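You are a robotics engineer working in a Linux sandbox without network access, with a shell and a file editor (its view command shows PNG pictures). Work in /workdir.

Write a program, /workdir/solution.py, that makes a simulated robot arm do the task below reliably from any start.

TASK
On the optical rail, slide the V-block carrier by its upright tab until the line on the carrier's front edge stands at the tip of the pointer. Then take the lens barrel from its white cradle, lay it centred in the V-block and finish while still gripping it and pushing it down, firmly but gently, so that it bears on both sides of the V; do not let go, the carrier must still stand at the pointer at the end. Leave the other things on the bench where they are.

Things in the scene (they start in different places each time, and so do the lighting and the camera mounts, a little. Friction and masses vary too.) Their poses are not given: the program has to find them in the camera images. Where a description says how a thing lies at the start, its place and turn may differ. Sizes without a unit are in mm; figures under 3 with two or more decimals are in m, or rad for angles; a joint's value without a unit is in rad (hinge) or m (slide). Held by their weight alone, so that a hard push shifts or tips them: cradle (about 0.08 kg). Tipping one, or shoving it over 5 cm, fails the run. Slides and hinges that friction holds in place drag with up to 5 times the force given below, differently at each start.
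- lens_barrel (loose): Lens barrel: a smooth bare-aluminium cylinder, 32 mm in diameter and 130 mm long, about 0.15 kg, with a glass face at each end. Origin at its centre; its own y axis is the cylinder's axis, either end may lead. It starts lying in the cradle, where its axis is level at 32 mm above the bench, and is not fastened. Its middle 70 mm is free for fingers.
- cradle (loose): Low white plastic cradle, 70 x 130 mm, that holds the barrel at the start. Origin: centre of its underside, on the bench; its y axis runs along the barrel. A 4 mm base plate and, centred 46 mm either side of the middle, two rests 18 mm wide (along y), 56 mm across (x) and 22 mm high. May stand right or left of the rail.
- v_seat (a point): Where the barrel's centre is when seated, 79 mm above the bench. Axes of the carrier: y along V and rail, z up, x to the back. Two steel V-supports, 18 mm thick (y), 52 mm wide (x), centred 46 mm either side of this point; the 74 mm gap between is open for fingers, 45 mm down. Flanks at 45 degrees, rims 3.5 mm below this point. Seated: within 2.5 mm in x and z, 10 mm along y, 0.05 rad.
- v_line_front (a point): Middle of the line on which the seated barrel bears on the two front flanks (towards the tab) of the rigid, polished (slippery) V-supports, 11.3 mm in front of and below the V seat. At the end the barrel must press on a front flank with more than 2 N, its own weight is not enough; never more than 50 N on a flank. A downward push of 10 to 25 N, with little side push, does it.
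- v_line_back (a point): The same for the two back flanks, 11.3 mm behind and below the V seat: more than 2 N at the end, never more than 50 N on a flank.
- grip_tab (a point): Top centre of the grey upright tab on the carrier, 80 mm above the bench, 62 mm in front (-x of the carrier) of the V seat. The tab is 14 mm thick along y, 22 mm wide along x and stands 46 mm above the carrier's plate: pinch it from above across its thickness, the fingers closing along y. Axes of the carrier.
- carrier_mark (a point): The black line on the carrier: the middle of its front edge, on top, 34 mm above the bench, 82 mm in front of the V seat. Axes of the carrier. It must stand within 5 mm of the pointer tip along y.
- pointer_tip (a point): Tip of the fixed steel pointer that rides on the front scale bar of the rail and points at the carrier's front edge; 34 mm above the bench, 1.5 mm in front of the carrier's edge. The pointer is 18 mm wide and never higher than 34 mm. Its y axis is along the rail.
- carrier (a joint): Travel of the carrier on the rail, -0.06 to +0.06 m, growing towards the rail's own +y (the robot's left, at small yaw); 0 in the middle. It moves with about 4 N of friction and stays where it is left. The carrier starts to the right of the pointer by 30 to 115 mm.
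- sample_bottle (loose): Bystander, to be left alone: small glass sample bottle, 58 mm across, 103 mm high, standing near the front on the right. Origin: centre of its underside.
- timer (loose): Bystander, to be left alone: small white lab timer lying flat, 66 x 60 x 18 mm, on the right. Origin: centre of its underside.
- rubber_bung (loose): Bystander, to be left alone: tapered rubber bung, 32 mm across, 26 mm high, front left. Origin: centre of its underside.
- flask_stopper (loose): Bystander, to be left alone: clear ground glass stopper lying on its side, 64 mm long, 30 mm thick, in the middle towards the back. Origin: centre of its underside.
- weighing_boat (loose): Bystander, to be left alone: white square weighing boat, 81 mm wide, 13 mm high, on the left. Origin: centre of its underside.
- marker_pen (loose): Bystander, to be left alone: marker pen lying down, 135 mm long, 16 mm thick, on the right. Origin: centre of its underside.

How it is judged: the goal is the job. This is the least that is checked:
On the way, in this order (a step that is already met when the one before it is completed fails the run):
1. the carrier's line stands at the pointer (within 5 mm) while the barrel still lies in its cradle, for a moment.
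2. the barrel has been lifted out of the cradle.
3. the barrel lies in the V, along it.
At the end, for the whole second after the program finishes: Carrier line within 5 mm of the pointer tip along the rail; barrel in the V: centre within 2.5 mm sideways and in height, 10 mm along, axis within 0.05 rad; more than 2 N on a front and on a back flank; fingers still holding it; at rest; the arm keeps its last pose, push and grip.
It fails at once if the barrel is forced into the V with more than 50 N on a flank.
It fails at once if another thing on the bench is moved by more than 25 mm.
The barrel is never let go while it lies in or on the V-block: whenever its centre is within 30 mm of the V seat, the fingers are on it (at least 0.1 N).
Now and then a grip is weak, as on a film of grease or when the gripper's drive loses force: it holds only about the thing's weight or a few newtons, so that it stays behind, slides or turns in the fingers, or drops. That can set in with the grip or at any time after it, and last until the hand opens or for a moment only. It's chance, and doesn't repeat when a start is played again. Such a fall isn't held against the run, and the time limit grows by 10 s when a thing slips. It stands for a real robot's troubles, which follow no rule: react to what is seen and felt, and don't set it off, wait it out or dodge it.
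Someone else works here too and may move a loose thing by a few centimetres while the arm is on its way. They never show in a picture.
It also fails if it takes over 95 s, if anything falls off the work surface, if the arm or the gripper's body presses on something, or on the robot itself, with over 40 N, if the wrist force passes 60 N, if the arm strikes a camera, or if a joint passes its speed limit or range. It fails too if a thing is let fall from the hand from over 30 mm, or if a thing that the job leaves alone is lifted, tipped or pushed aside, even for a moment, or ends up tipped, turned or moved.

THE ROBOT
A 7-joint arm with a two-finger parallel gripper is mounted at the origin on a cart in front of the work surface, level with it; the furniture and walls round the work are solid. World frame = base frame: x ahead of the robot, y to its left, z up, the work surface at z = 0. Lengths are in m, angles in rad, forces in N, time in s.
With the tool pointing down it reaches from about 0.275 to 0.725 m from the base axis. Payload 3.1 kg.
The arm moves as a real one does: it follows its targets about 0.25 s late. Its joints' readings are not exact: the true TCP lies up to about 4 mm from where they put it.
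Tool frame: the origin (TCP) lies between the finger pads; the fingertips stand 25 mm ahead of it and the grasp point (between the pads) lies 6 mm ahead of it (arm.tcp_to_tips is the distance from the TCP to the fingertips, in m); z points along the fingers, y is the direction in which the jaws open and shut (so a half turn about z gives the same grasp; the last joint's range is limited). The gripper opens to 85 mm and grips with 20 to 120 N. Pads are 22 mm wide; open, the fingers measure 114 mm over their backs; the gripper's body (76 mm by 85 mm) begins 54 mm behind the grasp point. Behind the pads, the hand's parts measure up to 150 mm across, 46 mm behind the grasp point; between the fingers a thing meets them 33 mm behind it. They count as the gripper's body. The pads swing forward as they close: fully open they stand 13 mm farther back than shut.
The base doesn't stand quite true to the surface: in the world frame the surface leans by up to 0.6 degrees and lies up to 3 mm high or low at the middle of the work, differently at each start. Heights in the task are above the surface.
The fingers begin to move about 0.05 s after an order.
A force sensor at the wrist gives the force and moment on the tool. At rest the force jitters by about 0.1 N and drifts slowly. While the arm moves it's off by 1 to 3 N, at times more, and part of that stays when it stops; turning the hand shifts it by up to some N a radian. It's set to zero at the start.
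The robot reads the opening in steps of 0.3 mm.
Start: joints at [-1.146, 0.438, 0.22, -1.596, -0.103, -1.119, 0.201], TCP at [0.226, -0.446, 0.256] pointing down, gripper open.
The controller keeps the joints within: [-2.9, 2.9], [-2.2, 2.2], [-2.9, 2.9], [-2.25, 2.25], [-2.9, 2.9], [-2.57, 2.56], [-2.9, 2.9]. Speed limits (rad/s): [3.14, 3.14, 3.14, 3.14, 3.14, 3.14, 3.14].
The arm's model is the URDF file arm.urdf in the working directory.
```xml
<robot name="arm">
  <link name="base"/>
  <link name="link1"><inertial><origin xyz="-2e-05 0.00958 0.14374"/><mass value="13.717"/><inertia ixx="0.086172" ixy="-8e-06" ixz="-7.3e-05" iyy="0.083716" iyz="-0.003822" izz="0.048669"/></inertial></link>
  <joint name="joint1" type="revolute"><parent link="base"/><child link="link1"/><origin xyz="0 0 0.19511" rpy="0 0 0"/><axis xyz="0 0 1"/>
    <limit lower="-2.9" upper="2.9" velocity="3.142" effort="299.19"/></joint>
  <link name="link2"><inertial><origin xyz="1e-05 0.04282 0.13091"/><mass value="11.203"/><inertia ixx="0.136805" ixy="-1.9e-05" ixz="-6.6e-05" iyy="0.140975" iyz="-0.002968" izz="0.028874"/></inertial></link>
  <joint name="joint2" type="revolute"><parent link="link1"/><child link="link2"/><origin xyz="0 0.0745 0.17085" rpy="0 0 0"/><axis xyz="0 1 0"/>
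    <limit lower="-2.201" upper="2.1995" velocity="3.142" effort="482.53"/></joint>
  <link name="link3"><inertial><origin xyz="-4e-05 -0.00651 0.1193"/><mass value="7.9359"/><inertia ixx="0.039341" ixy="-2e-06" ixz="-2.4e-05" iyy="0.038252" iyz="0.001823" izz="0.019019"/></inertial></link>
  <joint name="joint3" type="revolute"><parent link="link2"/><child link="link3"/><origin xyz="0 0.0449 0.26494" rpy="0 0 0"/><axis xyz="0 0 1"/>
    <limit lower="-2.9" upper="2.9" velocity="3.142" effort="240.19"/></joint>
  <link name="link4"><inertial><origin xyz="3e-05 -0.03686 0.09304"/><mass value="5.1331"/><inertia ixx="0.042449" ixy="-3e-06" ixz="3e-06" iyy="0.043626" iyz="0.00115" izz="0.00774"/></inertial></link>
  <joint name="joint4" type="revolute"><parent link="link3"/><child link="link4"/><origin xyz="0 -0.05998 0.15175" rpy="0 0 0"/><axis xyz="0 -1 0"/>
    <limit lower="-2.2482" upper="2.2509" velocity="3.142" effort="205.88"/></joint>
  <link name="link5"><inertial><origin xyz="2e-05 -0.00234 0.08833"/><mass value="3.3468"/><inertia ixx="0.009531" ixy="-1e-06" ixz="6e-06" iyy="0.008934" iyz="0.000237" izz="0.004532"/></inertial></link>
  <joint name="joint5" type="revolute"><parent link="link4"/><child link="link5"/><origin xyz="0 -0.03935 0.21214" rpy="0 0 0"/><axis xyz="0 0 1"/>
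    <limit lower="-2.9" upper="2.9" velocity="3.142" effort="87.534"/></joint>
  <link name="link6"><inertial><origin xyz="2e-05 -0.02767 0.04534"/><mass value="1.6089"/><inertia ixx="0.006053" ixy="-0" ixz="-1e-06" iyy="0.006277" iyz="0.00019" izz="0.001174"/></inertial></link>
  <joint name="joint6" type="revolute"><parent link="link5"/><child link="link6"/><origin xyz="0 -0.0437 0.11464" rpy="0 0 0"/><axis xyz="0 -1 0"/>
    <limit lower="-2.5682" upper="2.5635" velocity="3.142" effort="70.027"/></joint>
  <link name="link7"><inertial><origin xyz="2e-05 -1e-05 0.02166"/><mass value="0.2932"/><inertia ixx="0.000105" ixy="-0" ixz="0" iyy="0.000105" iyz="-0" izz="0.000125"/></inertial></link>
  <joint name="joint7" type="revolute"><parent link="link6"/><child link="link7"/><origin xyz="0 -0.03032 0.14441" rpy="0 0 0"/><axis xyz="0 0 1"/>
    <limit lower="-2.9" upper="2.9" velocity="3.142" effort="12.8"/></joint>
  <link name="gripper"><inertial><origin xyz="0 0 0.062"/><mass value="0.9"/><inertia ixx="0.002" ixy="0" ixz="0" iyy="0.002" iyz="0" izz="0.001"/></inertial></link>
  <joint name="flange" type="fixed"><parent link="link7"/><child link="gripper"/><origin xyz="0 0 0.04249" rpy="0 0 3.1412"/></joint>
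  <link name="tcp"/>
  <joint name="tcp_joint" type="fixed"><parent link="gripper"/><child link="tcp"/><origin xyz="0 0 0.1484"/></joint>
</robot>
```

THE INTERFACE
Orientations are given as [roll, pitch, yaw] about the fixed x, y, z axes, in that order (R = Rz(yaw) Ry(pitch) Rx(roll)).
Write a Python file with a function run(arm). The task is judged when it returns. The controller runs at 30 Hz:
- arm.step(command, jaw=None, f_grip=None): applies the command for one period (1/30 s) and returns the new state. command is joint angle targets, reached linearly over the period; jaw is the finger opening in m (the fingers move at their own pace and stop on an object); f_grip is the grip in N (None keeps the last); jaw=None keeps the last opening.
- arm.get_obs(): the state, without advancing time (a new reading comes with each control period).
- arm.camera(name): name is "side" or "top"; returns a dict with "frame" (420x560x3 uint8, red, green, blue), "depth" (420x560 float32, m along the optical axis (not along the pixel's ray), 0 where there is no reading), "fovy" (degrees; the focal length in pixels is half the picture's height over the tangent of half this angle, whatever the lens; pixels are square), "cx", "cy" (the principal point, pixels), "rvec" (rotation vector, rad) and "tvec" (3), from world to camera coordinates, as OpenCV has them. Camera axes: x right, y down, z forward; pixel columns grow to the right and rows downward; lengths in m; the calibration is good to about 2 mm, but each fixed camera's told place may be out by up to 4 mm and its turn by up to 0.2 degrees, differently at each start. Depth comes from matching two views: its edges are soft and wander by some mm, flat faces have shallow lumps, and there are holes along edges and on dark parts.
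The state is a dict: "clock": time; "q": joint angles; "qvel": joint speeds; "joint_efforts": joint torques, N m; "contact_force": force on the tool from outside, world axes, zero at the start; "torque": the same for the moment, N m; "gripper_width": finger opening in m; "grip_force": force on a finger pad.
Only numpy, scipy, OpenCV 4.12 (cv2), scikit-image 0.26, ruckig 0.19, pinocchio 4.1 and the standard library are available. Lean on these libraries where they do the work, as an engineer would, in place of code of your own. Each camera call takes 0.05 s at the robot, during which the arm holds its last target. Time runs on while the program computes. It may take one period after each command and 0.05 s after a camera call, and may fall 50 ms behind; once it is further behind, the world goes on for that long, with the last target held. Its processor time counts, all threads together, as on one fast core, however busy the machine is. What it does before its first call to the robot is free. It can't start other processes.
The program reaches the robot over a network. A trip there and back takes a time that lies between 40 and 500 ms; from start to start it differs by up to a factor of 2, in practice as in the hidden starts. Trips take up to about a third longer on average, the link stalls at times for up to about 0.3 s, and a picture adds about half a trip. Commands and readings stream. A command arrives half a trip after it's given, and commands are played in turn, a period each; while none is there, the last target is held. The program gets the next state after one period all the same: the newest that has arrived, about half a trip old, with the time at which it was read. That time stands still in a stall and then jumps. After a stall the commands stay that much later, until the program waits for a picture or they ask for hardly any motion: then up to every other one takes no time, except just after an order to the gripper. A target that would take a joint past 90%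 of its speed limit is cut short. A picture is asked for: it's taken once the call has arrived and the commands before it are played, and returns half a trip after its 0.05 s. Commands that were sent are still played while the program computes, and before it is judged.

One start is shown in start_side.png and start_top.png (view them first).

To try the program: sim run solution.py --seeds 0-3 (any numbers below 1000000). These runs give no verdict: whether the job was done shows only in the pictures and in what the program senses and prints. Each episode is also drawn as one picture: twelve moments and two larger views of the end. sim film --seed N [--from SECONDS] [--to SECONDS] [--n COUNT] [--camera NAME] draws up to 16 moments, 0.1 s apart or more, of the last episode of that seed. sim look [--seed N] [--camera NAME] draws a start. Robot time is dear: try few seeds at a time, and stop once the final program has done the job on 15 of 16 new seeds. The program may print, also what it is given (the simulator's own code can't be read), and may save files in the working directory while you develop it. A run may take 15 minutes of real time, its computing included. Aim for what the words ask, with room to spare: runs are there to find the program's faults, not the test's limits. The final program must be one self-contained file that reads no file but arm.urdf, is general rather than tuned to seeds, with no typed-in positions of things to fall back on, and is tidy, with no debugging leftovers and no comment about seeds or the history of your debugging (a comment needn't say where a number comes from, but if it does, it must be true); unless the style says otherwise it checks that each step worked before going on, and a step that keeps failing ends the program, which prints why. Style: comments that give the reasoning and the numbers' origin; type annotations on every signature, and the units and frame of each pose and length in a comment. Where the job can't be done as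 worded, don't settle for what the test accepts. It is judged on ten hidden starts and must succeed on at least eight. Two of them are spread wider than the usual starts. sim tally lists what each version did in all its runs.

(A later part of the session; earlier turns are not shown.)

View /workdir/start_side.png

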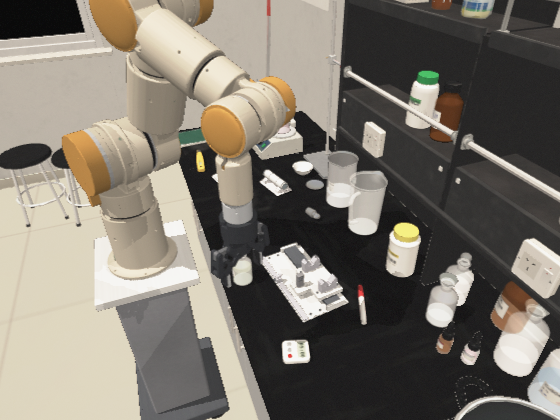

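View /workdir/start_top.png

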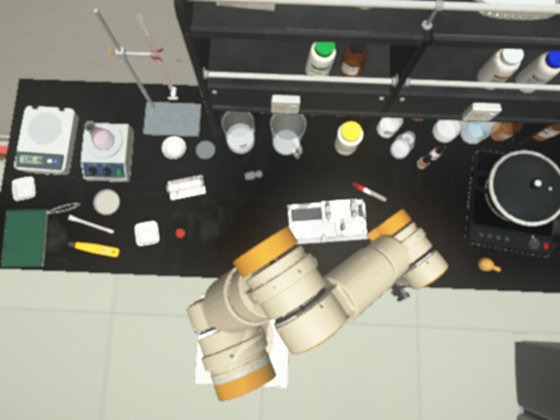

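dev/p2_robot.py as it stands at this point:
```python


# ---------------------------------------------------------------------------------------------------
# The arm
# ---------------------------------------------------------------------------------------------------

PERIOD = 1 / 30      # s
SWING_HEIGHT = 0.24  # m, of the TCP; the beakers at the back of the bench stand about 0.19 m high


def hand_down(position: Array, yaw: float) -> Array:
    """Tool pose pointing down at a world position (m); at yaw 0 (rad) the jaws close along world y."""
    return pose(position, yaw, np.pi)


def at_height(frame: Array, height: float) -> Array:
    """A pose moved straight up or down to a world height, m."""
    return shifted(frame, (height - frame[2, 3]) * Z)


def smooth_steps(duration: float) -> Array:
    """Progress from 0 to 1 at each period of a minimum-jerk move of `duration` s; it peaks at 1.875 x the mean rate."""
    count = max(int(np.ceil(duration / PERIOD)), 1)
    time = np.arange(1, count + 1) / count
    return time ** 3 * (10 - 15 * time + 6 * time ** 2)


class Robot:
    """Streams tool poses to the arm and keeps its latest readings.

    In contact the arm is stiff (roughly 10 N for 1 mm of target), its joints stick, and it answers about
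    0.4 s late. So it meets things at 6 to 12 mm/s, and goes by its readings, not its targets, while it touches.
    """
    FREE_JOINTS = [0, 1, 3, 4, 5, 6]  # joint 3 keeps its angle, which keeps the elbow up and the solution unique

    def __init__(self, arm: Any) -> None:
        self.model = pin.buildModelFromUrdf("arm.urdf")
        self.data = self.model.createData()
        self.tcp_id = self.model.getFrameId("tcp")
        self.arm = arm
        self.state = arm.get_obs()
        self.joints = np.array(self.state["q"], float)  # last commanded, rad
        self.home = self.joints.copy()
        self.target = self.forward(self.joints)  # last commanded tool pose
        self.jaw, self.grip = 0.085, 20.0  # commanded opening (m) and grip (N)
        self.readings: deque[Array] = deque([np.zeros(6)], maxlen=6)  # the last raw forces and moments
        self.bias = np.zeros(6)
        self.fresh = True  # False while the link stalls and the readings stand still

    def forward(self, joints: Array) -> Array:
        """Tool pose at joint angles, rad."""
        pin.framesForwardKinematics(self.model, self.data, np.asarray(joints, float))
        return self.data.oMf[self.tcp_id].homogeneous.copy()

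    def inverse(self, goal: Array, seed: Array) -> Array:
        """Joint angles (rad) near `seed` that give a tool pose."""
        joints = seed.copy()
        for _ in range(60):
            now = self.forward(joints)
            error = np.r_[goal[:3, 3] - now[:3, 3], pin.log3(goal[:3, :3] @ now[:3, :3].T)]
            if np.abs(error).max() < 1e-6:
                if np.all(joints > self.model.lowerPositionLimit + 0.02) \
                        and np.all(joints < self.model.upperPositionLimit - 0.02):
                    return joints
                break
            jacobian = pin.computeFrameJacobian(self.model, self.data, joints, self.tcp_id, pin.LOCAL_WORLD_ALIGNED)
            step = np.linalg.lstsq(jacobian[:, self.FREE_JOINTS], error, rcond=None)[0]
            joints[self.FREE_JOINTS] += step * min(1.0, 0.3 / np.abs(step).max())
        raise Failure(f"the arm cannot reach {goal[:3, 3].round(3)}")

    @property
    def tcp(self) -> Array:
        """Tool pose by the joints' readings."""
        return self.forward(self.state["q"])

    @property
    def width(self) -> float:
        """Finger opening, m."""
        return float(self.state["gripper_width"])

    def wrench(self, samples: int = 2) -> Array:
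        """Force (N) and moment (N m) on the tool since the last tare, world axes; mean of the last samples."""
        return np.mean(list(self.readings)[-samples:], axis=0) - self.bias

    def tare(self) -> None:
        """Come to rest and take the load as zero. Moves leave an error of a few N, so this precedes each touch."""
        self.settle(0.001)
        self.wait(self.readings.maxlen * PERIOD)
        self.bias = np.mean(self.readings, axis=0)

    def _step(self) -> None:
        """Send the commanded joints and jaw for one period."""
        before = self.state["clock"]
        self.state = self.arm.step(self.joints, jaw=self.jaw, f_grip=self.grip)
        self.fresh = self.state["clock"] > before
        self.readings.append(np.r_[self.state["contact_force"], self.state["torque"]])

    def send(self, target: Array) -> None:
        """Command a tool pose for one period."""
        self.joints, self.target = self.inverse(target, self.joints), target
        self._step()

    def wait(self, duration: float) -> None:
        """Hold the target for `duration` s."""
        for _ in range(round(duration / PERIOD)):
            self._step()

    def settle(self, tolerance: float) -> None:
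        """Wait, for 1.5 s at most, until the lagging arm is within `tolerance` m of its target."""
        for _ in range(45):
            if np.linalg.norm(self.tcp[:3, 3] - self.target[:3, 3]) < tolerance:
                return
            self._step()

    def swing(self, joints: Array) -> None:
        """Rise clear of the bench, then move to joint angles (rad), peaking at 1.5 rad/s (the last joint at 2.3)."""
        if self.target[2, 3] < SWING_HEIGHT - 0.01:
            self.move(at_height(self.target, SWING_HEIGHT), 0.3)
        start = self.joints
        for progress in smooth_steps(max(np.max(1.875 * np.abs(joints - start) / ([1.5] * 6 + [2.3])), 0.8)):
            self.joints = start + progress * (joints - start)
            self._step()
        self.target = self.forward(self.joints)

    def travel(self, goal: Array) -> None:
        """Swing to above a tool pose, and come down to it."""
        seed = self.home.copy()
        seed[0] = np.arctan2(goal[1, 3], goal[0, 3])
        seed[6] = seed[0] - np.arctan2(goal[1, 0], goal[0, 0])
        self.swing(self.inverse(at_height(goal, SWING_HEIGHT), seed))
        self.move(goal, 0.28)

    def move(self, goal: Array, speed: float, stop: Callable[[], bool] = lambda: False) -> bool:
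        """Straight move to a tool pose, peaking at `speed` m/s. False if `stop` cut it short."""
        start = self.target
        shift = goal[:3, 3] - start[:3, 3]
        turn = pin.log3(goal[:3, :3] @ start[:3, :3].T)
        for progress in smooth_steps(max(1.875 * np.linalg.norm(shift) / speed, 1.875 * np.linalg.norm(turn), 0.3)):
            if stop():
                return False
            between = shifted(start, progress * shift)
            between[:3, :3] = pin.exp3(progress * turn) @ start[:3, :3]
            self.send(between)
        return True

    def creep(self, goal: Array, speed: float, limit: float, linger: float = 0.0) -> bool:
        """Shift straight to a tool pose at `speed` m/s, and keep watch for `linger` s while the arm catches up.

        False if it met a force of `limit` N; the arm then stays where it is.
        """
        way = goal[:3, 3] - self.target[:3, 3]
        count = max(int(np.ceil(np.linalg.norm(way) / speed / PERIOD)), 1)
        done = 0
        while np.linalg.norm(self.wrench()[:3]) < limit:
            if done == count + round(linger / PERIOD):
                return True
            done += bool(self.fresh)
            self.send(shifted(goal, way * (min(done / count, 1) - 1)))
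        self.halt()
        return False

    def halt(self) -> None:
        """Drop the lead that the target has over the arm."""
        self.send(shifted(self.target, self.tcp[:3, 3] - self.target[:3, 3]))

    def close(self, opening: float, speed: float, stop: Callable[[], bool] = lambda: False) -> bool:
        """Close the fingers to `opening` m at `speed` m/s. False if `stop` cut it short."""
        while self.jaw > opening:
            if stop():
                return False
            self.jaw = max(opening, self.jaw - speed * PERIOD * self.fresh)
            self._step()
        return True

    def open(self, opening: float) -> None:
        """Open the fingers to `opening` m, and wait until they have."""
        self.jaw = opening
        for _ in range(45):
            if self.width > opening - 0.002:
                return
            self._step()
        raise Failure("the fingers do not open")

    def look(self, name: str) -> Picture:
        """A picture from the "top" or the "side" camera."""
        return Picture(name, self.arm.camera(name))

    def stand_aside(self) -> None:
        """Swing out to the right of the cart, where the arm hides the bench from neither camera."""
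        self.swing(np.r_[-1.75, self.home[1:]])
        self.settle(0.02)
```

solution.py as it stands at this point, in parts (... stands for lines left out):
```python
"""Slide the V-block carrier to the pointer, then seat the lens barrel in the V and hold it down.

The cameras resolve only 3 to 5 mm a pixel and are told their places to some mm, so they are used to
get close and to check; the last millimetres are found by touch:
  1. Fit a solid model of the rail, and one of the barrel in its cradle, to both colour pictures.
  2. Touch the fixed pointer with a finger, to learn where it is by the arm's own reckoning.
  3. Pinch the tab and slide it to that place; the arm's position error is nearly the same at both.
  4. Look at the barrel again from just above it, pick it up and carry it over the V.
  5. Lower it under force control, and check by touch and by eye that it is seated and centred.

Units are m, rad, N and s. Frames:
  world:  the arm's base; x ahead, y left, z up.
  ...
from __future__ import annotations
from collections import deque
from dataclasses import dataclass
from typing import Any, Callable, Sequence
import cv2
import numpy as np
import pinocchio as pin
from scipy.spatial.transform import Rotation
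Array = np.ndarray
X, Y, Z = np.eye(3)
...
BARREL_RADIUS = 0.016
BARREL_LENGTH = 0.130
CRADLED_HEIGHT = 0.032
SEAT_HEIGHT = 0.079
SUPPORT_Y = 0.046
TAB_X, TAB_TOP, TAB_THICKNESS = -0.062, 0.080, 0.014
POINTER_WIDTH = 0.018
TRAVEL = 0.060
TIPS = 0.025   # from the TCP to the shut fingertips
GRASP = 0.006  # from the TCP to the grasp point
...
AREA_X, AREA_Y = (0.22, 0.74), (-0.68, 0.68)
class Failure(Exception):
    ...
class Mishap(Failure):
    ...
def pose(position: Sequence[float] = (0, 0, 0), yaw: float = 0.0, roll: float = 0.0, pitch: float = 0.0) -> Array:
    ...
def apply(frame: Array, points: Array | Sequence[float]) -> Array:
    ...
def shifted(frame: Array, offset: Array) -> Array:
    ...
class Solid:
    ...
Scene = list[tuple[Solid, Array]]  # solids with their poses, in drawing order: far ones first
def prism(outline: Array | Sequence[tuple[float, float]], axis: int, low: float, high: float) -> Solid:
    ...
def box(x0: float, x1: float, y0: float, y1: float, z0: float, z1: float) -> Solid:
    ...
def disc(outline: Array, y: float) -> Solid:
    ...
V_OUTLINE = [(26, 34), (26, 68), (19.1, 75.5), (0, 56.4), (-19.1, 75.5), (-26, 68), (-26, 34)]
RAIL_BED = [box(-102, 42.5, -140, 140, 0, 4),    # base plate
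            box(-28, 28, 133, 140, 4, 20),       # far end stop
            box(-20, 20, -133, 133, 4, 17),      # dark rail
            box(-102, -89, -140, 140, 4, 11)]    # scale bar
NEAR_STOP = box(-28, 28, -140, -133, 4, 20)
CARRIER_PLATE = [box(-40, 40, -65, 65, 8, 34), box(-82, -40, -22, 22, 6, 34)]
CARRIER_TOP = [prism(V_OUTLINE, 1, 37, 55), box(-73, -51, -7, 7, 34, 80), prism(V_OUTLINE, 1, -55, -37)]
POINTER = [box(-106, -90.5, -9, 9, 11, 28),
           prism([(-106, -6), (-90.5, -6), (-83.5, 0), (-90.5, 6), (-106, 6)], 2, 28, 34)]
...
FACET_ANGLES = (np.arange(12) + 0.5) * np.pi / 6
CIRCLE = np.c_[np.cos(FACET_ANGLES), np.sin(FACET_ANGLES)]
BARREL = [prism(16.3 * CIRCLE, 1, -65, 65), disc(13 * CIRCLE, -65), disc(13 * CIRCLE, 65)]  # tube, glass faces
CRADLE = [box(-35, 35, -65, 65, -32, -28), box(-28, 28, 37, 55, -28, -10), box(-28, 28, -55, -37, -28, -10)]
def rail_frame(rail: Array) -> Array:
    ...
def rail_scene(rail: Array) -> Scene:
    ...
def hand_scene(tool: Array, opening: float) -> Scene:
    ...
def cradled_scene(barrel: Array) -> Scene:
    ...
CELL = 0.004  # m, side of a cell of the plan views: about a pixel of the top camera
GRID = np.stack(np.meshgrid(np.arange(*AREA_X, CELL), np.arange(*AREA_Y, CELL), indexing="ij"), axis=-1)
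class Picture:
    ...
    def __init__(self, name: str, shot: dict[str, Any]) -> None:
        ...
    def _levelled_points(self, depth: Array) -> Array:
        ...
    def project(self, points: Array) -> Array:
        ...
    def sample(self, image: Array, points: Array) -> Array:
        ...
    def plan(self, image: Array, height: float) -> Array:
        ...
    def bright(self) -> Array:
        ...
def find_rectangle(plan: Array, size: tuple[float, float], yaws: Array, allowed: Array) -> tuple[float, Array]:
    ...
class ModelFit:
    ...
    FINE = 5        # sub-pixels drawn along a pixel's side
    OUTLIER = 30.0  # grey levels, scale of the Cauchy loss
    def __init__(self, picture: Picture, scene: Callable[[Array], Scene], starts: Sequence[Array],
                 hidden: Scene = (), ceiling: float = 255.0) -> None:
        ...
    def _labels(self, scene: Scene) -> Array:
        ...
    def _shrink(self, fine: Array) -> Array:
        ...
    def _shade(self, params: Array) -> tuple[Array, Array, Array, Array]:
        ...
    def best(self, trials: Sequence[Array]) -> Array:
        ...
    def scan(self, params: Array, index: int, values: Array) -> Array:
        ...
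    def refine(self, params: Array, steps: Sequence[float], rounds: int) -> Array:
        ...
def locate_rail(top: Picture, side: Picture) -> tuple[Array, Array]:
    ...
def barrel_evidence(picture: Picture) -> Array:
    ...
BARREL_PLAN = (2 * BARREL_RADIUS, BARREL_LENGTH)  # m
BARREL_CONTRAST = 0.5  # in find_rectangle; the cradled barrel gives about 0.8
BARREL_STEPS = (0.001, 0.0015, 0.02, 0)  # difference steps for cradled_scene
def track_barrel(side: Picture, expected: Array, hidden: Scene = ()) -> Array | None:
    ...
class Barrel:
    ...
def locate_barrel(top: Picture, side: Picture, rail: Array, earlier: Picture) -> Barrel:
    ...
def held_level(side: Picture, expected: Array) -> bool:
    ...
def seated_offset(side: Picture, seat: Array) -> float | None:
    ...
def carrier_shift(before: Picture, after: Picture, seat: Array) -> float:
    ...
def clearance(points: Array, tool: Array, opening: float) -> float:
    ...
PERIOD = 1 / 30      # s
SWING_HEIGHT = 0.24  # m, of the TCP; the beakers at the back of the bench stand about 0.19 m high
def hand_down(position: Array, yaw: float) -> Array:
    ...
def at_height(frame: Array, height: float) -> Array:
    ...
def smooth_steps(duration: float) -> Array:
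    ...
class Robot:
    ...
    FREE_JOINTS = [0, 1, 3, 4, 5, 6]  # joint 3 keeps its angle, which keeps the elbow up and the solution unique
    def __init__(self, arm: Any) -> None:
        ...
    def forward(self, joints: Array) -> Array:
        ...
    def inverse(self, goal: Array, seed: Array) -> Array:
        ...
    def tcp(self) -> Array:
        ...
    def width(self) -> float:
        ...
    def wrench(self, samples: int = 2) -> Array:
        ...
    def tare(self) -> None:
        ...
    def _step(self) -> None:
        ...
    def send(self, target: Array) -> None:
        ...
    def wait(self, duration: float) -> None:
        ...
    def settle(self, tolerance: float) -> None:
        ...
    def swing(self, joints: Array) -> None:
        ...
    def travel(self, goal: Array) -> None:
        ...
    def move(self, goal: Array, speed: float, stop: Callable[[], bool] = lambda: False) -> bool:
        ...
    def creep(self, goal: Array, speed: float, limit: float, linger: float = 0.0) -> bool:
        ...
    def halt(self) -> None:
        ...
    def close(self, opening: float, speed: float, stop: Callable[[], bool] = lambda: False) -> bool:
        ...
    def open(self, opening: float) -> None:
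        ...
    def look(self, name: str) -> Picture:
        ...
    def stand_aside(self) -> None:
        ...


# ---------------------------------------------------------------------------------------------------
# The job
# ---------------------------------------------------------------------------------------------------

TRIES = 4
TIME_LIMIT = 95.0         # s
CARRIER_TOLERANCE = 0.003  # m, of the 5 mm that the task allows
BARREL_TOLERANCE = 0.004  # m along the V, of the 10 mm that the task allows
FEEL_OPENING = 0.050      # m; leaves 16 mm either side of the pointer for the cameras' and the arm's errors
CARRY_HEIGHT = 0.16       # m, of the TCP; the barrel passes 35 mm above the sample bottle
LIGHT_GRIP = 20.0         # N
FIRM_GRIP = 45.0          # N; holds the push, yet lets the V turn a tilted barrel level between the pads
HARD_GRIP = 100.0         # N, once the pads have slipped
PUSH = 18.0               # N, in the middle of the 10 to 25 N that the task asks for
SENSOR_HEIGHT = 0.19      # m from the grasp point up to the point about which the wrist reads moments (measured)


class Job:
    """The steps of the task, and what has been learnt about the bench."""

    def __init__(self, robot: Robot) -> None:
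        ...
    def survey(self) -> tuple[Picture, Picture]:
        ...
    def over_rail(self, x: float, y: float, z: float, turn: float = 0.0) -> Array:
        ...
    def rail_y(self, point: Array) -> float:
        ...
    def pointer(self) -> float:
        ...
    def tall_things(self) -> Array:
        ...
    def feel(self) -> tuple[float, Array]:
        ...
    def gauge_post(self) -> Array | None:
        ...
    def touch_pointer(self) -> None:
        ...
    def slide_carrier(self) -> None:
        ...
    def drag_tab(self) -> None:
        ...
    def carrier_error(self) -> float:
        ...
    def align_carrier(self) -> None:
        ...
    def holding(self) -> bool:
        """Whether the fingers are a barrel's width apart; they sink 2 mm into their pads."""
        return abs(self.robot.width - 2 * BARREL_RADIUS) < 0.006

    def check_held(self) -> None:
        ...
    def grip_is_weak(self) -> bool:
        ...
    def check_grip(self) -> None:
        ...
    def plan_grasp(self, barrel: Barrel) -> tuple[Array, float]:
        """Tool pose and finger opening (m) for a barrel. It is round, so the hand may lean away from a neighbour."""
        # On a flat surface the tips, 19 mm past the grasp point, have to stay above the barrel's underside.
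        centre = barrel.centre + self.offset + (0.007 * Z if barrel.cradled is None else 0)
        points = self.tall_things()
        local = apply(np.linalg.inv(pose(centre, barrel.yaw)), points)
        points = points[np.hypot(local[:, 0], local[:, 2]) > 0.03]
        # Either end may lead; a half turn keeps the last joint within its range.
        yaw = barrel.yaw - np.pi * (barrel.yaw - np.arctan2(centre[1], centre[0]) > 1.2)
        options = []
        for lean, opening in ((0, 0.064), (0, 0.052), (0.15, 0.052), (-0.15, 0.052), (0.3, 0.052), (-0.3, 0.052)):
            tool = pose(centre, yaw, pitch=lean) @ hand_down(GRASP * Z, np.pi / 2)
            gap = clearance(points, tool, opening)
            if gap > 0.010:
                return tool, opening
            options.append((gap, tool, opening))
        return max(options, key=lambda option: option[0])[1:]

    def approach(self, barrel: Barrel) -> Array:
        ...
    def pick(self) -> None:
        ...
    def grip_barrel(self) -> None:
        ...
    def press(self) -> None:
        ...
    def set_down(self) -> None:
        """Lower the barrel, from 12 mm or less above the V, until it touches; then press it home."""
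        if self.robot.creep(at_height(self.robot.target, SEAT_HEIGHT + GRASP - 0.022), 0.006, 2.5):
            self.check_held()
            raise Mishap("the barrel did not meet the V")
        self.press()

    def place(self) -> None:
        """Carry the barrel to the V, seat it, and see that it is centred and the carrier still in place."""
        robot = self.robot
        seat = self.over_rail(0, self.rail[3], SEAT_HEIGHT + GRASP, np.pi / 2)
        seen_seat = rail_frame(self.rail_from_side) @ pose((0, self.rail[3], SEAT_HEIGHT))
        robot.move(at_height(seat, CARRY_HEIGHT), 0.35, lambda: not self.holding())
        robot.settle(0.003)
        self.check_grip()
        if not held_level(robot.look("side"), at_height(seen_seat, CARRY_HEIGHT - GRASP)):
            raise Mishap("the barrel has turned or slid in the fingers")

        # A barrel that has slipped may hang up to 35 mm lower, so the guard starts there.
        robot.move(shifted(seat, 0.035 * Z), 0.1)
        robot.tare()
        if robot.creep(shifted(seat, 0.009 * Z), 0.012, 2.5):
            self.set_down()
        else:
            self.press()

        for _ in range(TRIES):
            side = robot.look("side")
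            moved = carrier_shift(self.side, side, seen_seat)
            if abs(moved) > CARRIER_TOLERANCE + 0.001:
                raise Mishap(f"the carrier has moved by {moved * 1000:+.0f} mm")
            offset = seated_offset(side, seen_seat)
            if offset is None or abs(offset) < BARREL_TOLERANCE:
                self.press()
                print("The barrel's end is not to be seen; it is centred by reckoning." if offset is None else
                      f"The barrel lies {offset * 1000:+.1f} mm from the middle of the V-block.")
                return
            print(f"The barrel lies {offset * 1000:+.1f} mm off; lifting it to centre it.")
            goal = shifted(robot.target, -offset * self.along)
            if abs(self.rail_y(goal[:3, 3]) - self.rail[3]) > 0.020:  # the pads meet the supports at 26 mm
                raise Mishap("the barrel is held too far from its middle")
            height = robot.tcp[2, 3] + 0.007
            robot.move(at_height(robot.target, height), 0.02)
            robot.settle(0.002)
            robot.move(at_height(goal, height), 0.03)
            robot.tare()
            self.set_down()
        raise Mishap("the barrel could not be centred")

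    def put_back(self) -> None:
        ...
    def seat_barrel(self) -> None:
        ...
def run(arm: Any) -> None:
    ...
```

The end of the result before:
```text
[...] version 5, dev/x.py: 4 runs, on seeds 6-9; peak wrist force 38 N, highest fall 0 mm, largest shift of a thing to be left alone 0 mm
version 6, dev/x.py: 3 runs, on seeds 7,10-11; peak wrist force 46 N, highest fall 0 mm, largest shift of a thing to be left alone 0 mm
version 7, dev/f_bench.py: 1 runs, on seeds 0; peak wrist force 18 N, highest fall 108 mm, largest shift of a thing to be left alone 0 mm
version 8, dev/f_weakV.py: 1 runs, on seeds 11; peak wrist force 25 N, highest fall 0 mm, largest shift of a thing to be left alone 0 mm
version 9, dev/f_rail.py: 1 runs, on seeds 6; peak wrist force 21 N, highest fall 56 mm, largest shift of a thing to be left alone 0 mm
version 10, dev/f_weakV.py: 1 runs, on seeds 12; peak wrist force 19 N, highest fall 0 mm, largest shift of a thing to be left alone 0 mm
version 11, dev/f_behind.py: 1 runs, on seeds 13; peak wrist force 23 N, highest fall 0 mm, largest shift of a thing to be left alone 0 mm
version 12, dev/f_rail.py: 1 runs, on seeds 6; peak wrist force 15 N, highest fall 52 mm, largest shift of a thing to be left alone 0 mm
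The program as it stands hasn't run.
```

```bash
cd /workdir/dev; python - <<'E'
s=open('p2_robot.py').read()
s=s.replace('''    FREE_JOINTS = [0, 1, 3, 4, 5, 6]  # joint 3 keeps its angle, which keeps the elbow up and the solution unique
''','''    FREE_JOINTS = [0, 1, 3, 4, 5, 6]  # joint 3 goes by a rule, which keeps the elbow up and the solution unique
''')
s=s.replace('''        joints = seed.copy()
        for _ in range(60):''','''        joints = seed.copy()
        # At its starting angle, joint 3 lets the hand come no nearer than 0.4 m to the base axis at bench height.
        joints[2] = np.interp(np.linalg.norm(goal[:2, 3]), (0.28, 0.47), (-0.35, self.home[2]))
        for _ in range(60):''')
open('p2_robot.py','w').write(s)
E
cat p1_vision.py p2_robot.py p3_task.py > sol.py
cd /workdir; cat > /tmp/ik.py <<'E'
import sys; sys.path.insert(0,'dev')
from sol import *
class A:
    def get_obs(s): return {'q':np.array([-1.146,0.438,0.22,-1.596,-0.103,-1.119,0.201]),'clock':0,'contact_force':np.zeros(3),'torque':np.zeros(3),'gripper_width':.085}
    def step(s,q,jaw=None,f_grip=None):
        s.log.append(q.copy()); o=s.get_obs(); o['q']=q.copy(); return o
a=A();a.log=[]
for r in (0.28,.3,.33,.36,.4,.44,.48,.6,.68,.7,.72):
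    row=[]
    for rel in (-1.9,-1.5,-.7,0,.7,1.2+1.57):
        pass
    for rel in (-1.94+1.57,0,.7,1.57,2.2,1.2+1.57):
        R=Robot(a); th=0.3
        a.log=[]
        try:
            R.stand_aside()
            R.travel(hand_down([r*np.cos(th),r*np.sin(th),0.035],th+rel))
            L=np.array(a.log); v=np.abs(np.diff(L,axis=0)).max()*30
            row.append(f"q4 {R.joints[3]:.2f} q7 {R.joints[6]:+.2f} v{v:.1f}")
        except Failure as e: row.append('FAIL %.2f'%R.target[2,3]+' '*12)
    print(r,' | '.join(row))
E
OMP_NUM_THREADS=1 python /tmp/ik.py
```

```text
0.28 q4 -2.15 q7 -0.34 v1.5 | q4 -2.15 q7 -0.71 v1.5 | q4 -2.15 q7 -1.41 v1.5 | q4 -2.15 q7 -2.28 v1.5 | FAIL 0.04             | FAIL 0.15            
0.3 q4 -2.13 q7 -0.17 v1.5 | q4 -2.13 q7 -0.54 v1.5 | q4 -2.13 q7 -1.24 v1.5 | q4 -2.13 q7 -2.11 v1.5 | q4 -2.13 q7 -2.74 v1.5 | FAIL 0.13            
0.33 q4 -2.11 q7 +0.08 v1.5 | q4 -2.11 q7 -0.29 v1.5 | q4 -2.11 q7 -0.99 v1.5 | q4 -2.11 q7 -1.86 v1.5 | q4 -2.11 q7 -2.49 v1.5 | FAIL 0.09            
0.36 q4 -2.09 q7 +0.29 v1.5 | q4 -2.09 q7 -0.08 v1.5 | q4 -2.09 q7 -0.78 v1.5 | q4 -2.09 q7 -1.65 v1.5 | q4 -2.09 q7 -2.28 v1.5 | q4 -2.09 q7 -2.85 v1.9
0.4 q4 -2.05 q7 +0.52 v1.5 | q4 -2.05 q7 +0.15 v1.5 | q4 -2.05 q7 -0.55 v1.5 | q4 -2.05 q7 -1.42 v1.5 | q4 -2.05 q7 -2.05 v1.6 | q4 -2.05 q7 -2.62 v1.9
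0.44 q4 -1.99 q7 +0.68 v1.5 | q4 -1.99 q7 +0.31 v1.5 | q4 -1.99 q7 -0.39 v1.5 | q4 -1.99 q7 -1.26 v1.5 | q4 -1.99 q7 -1.89 v1.6 | q4 -1.99 q7 -2.46 v2.0
0.48 q4 -1.90 q7 +0.75 v1.5 | q4 -1.90 q7 +0.38 v1.5 | q4 -1.90 q7 -0.32 v1.5 | q4 -1.90 q7 -1.19 v1.5 | q4 -1.90 q7 -1.82 v1.6 | q4 -1.90 q7 -2.39 v2.0
0.6 q4 -1.41 q7 +0.63 v1.5 | q4 -1.41 q7 +0.26 v1.5 | q4 -1.41 q7 -0.44 v1.5 | q4 -1.41 q7 -1.31 v1.5 | q4 -1.41 q7 -1.94 v1.6 | q4 -1.41 q7 -2.51 v2.1
0.68 q4 -0.97 q7 +0.56 v1.5 | q4 -0.97 q7 +0.19 v1.5 | q4 -0.97 q7 -0.51 v1.5 | q4 -0.97 q7 -1.38 v1.5 | q4 -0.97 q7 -2.01 v1.6 | q4 -0.97 q7 -2.58 v2.0
0.7 q4 -0.83 q7 +0.54 v1.5 | q4 -0.83 q7 +0.17 v1.5 | q4 -0.83 q7 -0.53 v1.5 | q4 -0.83 q7 -1.40 v1.5 | q4 -0.83 q7 -2.03 v1.6 | q4 -0.83 q7 -2.60 v2.0
0.72 FAIL 0.26             | FAIL 0.26             | FAIL 0.26             | FAIL 0.26             | FAIL 0.26             | FAIL 0.26
```

```bash
cd /workdir/dev; python - <<'E'
s=open('p3_task.py').read()
def rep(a,b):
    global s
    assert s.count(a)==1,a
    s=s.replace(a,b)
rep('''TIME_LIMIT = 95.0         # s
CARRIER_TOLERANCE = 0.003  # m, of the 5 mm that the task allows
BARREL_TOLERANCE = 0.004  # m along the V, of the 10 mm that the task allows
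FEEL_OPENING = 0.050      # m; leaves 16 mm either side of the pointer for the cameras' and the arm's errors
CARRY_HEIGHT = 0.16       # m, of the TCP; the barrel passes 35 mm above the sample bottle
LIGHT_GRIP = 20.0         # N
FIRM_GRIP = 45.0          # N; holds the push, yet lets the V turn a tilted barrel level between the pads
HARD_GRIP = 100.0         # N, once the pads have slipped
PUSH = 18.0               # N, in the middle of the 10 to 25 N that the task asks for
SENSOR_HEIGHT = 0.19      # m from''','''TIME_LIMIT = 95.0          # s
CARRIER_TOLERANCE = 0.003  # m, of the 5 mm that the task allows
BARREL_TOLERANCE = 0.004   # m along the V, of the 10 mm that the task allows
FEEL_OPENING = 0.050       # m; leaves 16 mm either side of the pointer for the cameras' and the arm's errors
CARRY_HEIGHT = 0.16        # m, of the TCP; the barrel passes 35 mm above the sample bottle
LIGHT_GRIP = 20.0          # N, the least that the gripper gives
FIRM_GRIP = 45.0           # N; holds the push, yet lets the V turn a tilted barrel level between the pads
HARD_GRIP = 100.0          # N, once the pads have slipped
PUSH = 18.0                # N, in the middle of the 10 to 25 N that the task asks for
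SENSOR_HEIGHT = 0.19       # m from''')
rep('''"""Whether the fingers are a barrel's width apart; they sink 2 mm into their pads."""''','''"""Whether the fingers are a barrel's width apart; gripping it, they read 1 to 2 mm less."""''')
rep('''"""Lower the barrel, from 12 mm or less above the V, until it touches; then press it home."""''','''"""Lower the barrel from just above the V until it touches; then press it home."""''')
rep('''        # Either end may lead; a half turn keeps the last joint within its range.
        yaw = barrel.yaw - np.pi * (barrel.yaw - np.arctan2(centre[1], centre[0]) > 1.2)
''','''        # Either end may lead; a half turn keeps the last joint within its range, of which less is left near the base.
        most_turn = np.interp(np.linalg.norm(centre[:2]), (0.28, 0.38), (0.4, 1.2))  # rad
        yaw = barrel.yaw - np.pi * (barrel.yaw - np.arctan2(centre[1], centre[0]) > most_turn)
''')
rep('''        seat = self.over_rail(0, self.rail[3], SEAT_HEIGHT + GRASP, np.pi / 2)
''','''        turn = np.copysign(np.pi / 2, robot.target[:3, 0] @ self.along)  # whichever way round is nearer
        seat = self.over_rail(0, self.rail[3], SEAT_HEIGHT + GRASP, turn)
''')
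open('p3_task.py','w').write(s)
s=open('p1_vision.py').read()
rep("  2. Touch the fixed pointer with a finger, to learn","  2. Feel both flanks of the fixed pointer, to learn")
open('p1_vision.py','w').write(s)
E
cat p1_vision.py p2_robot.py p3_task.py > sol.py; cp sol.py ../solution.py; awk 'length>120' sol.py; cd ..; sim run solution.py --seeds 100-103
```

```text
seed 100: ran (50.52 s, 0.98 s of it while the program computed)
  peaks (forces smoothed over 0.04 s; joint_speed as a share of its limit): {'wrist_N': 16.61, 'joint_speed': 0.46}
  printed:
    The carrier stands -0.4 mm from the pointer (-0.6 mm by the cameras alone).
    The barrel lies +0.7 mm from the middle of the V-block.
    Done: pushing down with 17.7 N and sideways with +1.8 N.
seed 101: ran (58.33 s, 0.99 s of it while the program computed)
  peaks (forces smoothed over 0.04 s; joint_speed as a share of its limit): {'wrist_N': 26.12, 'joint_speed': 0.69}
  printed:
    The carrier stands -0.1 mm from the pointer (+2.7 mm by the cameras alone).
    The barrel lies -5.1 mm off; lifting it to centre it.
    The barrel lies +1.4 mm from the middle of the V-block.
    Done: pushing down with 17.0 N and sideways with -0.5 N.
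seed 102: ran (54.47 s, 1.06 s of it while the program computed)
  peaks (forces smoothed over 0.04 s; joint_speed as a share of its limit): {'wrist_N': 25.9, 'joint_speed': 0.46}
  printed:
    The carrier stands +0.7 mm from the pointer (-0.1 mm by the cameras alone).
    The barrel lies +3.7 mm from the middle of the V-block.
    Done: pushing down with 14.5 N and sideways with -2.7 N.
seed 103: ran (56.53 s, 1.04 s of it while the program computed)
  peaks (forces smoothed over 0.04 s; joint_speed as a share of its limit): {'wrist_N': 21.38, 'joint_speed': 0.69}
  printed:
    The carrier stands -0.7 mm from the pointer (-1.4 mm by the cameras alone).
    The barrel lies -6.4 mm off; lifting it to centre it.
    The barrel lies -0.2 mm from the middle of the V-block.
    Done: pushing down with 21.7 N and sideways with -2.7 N.
seed 100 drawn, picture: /workdir/pics/film_32_100.png
seed 101 drawn, picture: /workdir/pics/film_32_101.png
seed 102 drawn, picture: /workdir/pics/film_32_102.png
seed 103 drawn, picture: /workdir/pics/film_32_103.png
4 run
```

View /workdir/pics/film_32_101.png

View /workdir/pics/film_32_103.png

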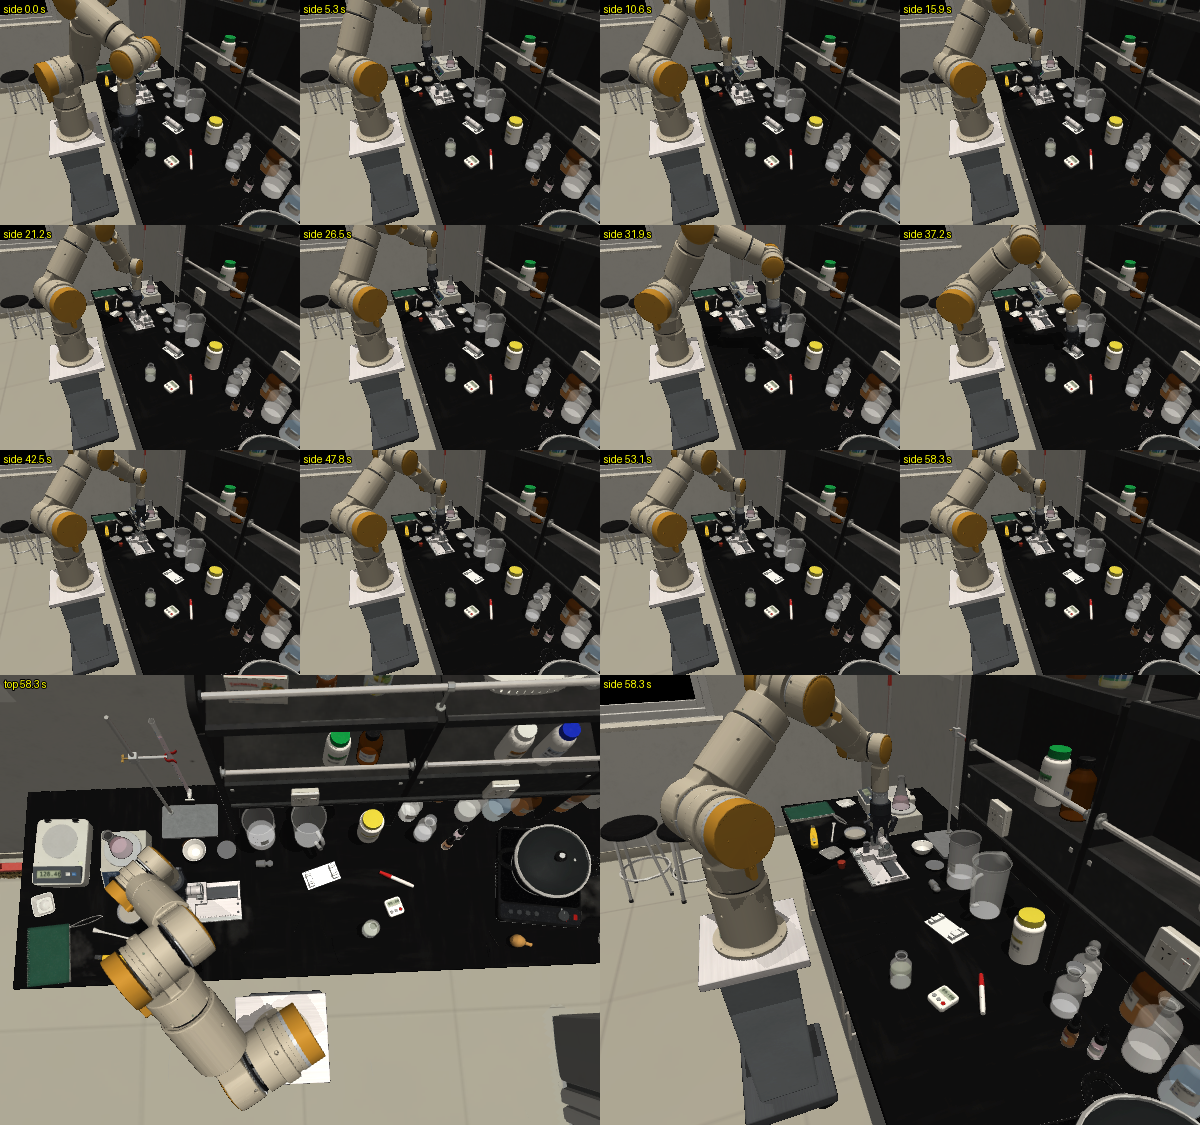

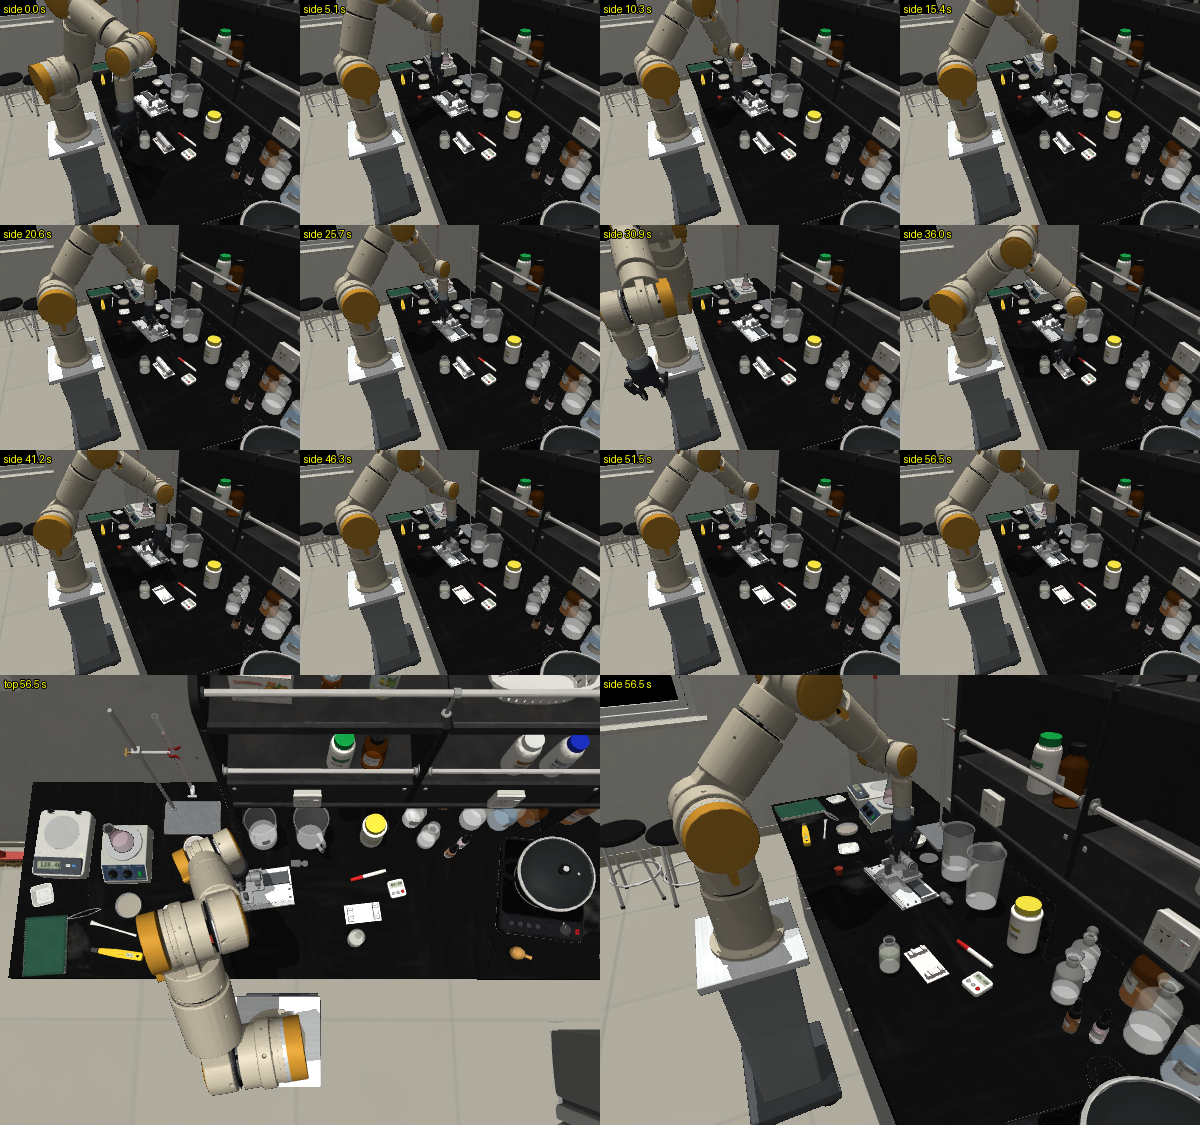

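```bash
cd /workdir; sim run solution.py --seeds 104-107
```

```text
seed 104: ran (50.04 s, 1.02 s of it while the program computed)
  peaks (forces smoothed over 0.04 s; joint_speed as a share of its limit): {'wrist_N': 20.32, 'joint_speed': 0.46}
  printed:
    The carrier stands -0.6 mm from the pointer (+1.8 mm by the cameras alone).
    The barrel lies +0.6 mm from the middle of the V-block.
    Done: pushing down with 20.6 N and sideways with -0.4 N.
seed 105: ran (51.74 s, 0.95 s of it while the program computed)
  peaks (forces smoothed over 0.04 s; joint_speed as a share of its limit): {'wrist_N': 27.45, 'joint_speed': 0.46}
  printed:
    The carrier stands +0.7 mm from the pointer (-0.4 mm by the cameras alone).
    The barrel lies -0.0 mm from the middle of the V-block.
    Done: pushing down with 15.7 N and sideways with -3.1 N.
seed 106: ran (52.53 s, 0.83 s of it while the program computed)
  peaks (forces smoothed over 0.04 s; joint_speed as a share of its limit): {'wrist_N': 17.77, 'joint_speed': 0.56}
  printed:
    The carrier stands -0.4 mm from the pointer (+1.1 mm by the cameras alone).
    The barrel lies +1.5 mm from the middle of the V-block.
    Done: pushing down with 19.4 N and sideways with -2.7 N.
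seed 107: ran (48.72 s, 1.04 s of it while the program computed)
  peaks (forces smoothed over 0.04 s; joint_speed as a share of its limit): {'wrist_N': 21.08, 'joint_speed': 0.46}
  printed:
    The carrier stands +0.3 mm from the pointer (-0.4 mm by the cameras alone).
    The barrel lies +1.7 mm from the middle of the V-block.
    Done: pushing down with 21.4 N and sideways with +2.4 N.
seed 104 drawn, picture: /workdir/pics/film_36_104.png
seed 105 drawn, picture: /workdir/pics/film_36_105.png
seed 106 drawn, picture: /workdir/pics/film_36_106.png
seed 107 drawn, picture: /workdir/pics/film_36_107.png
4 run
```

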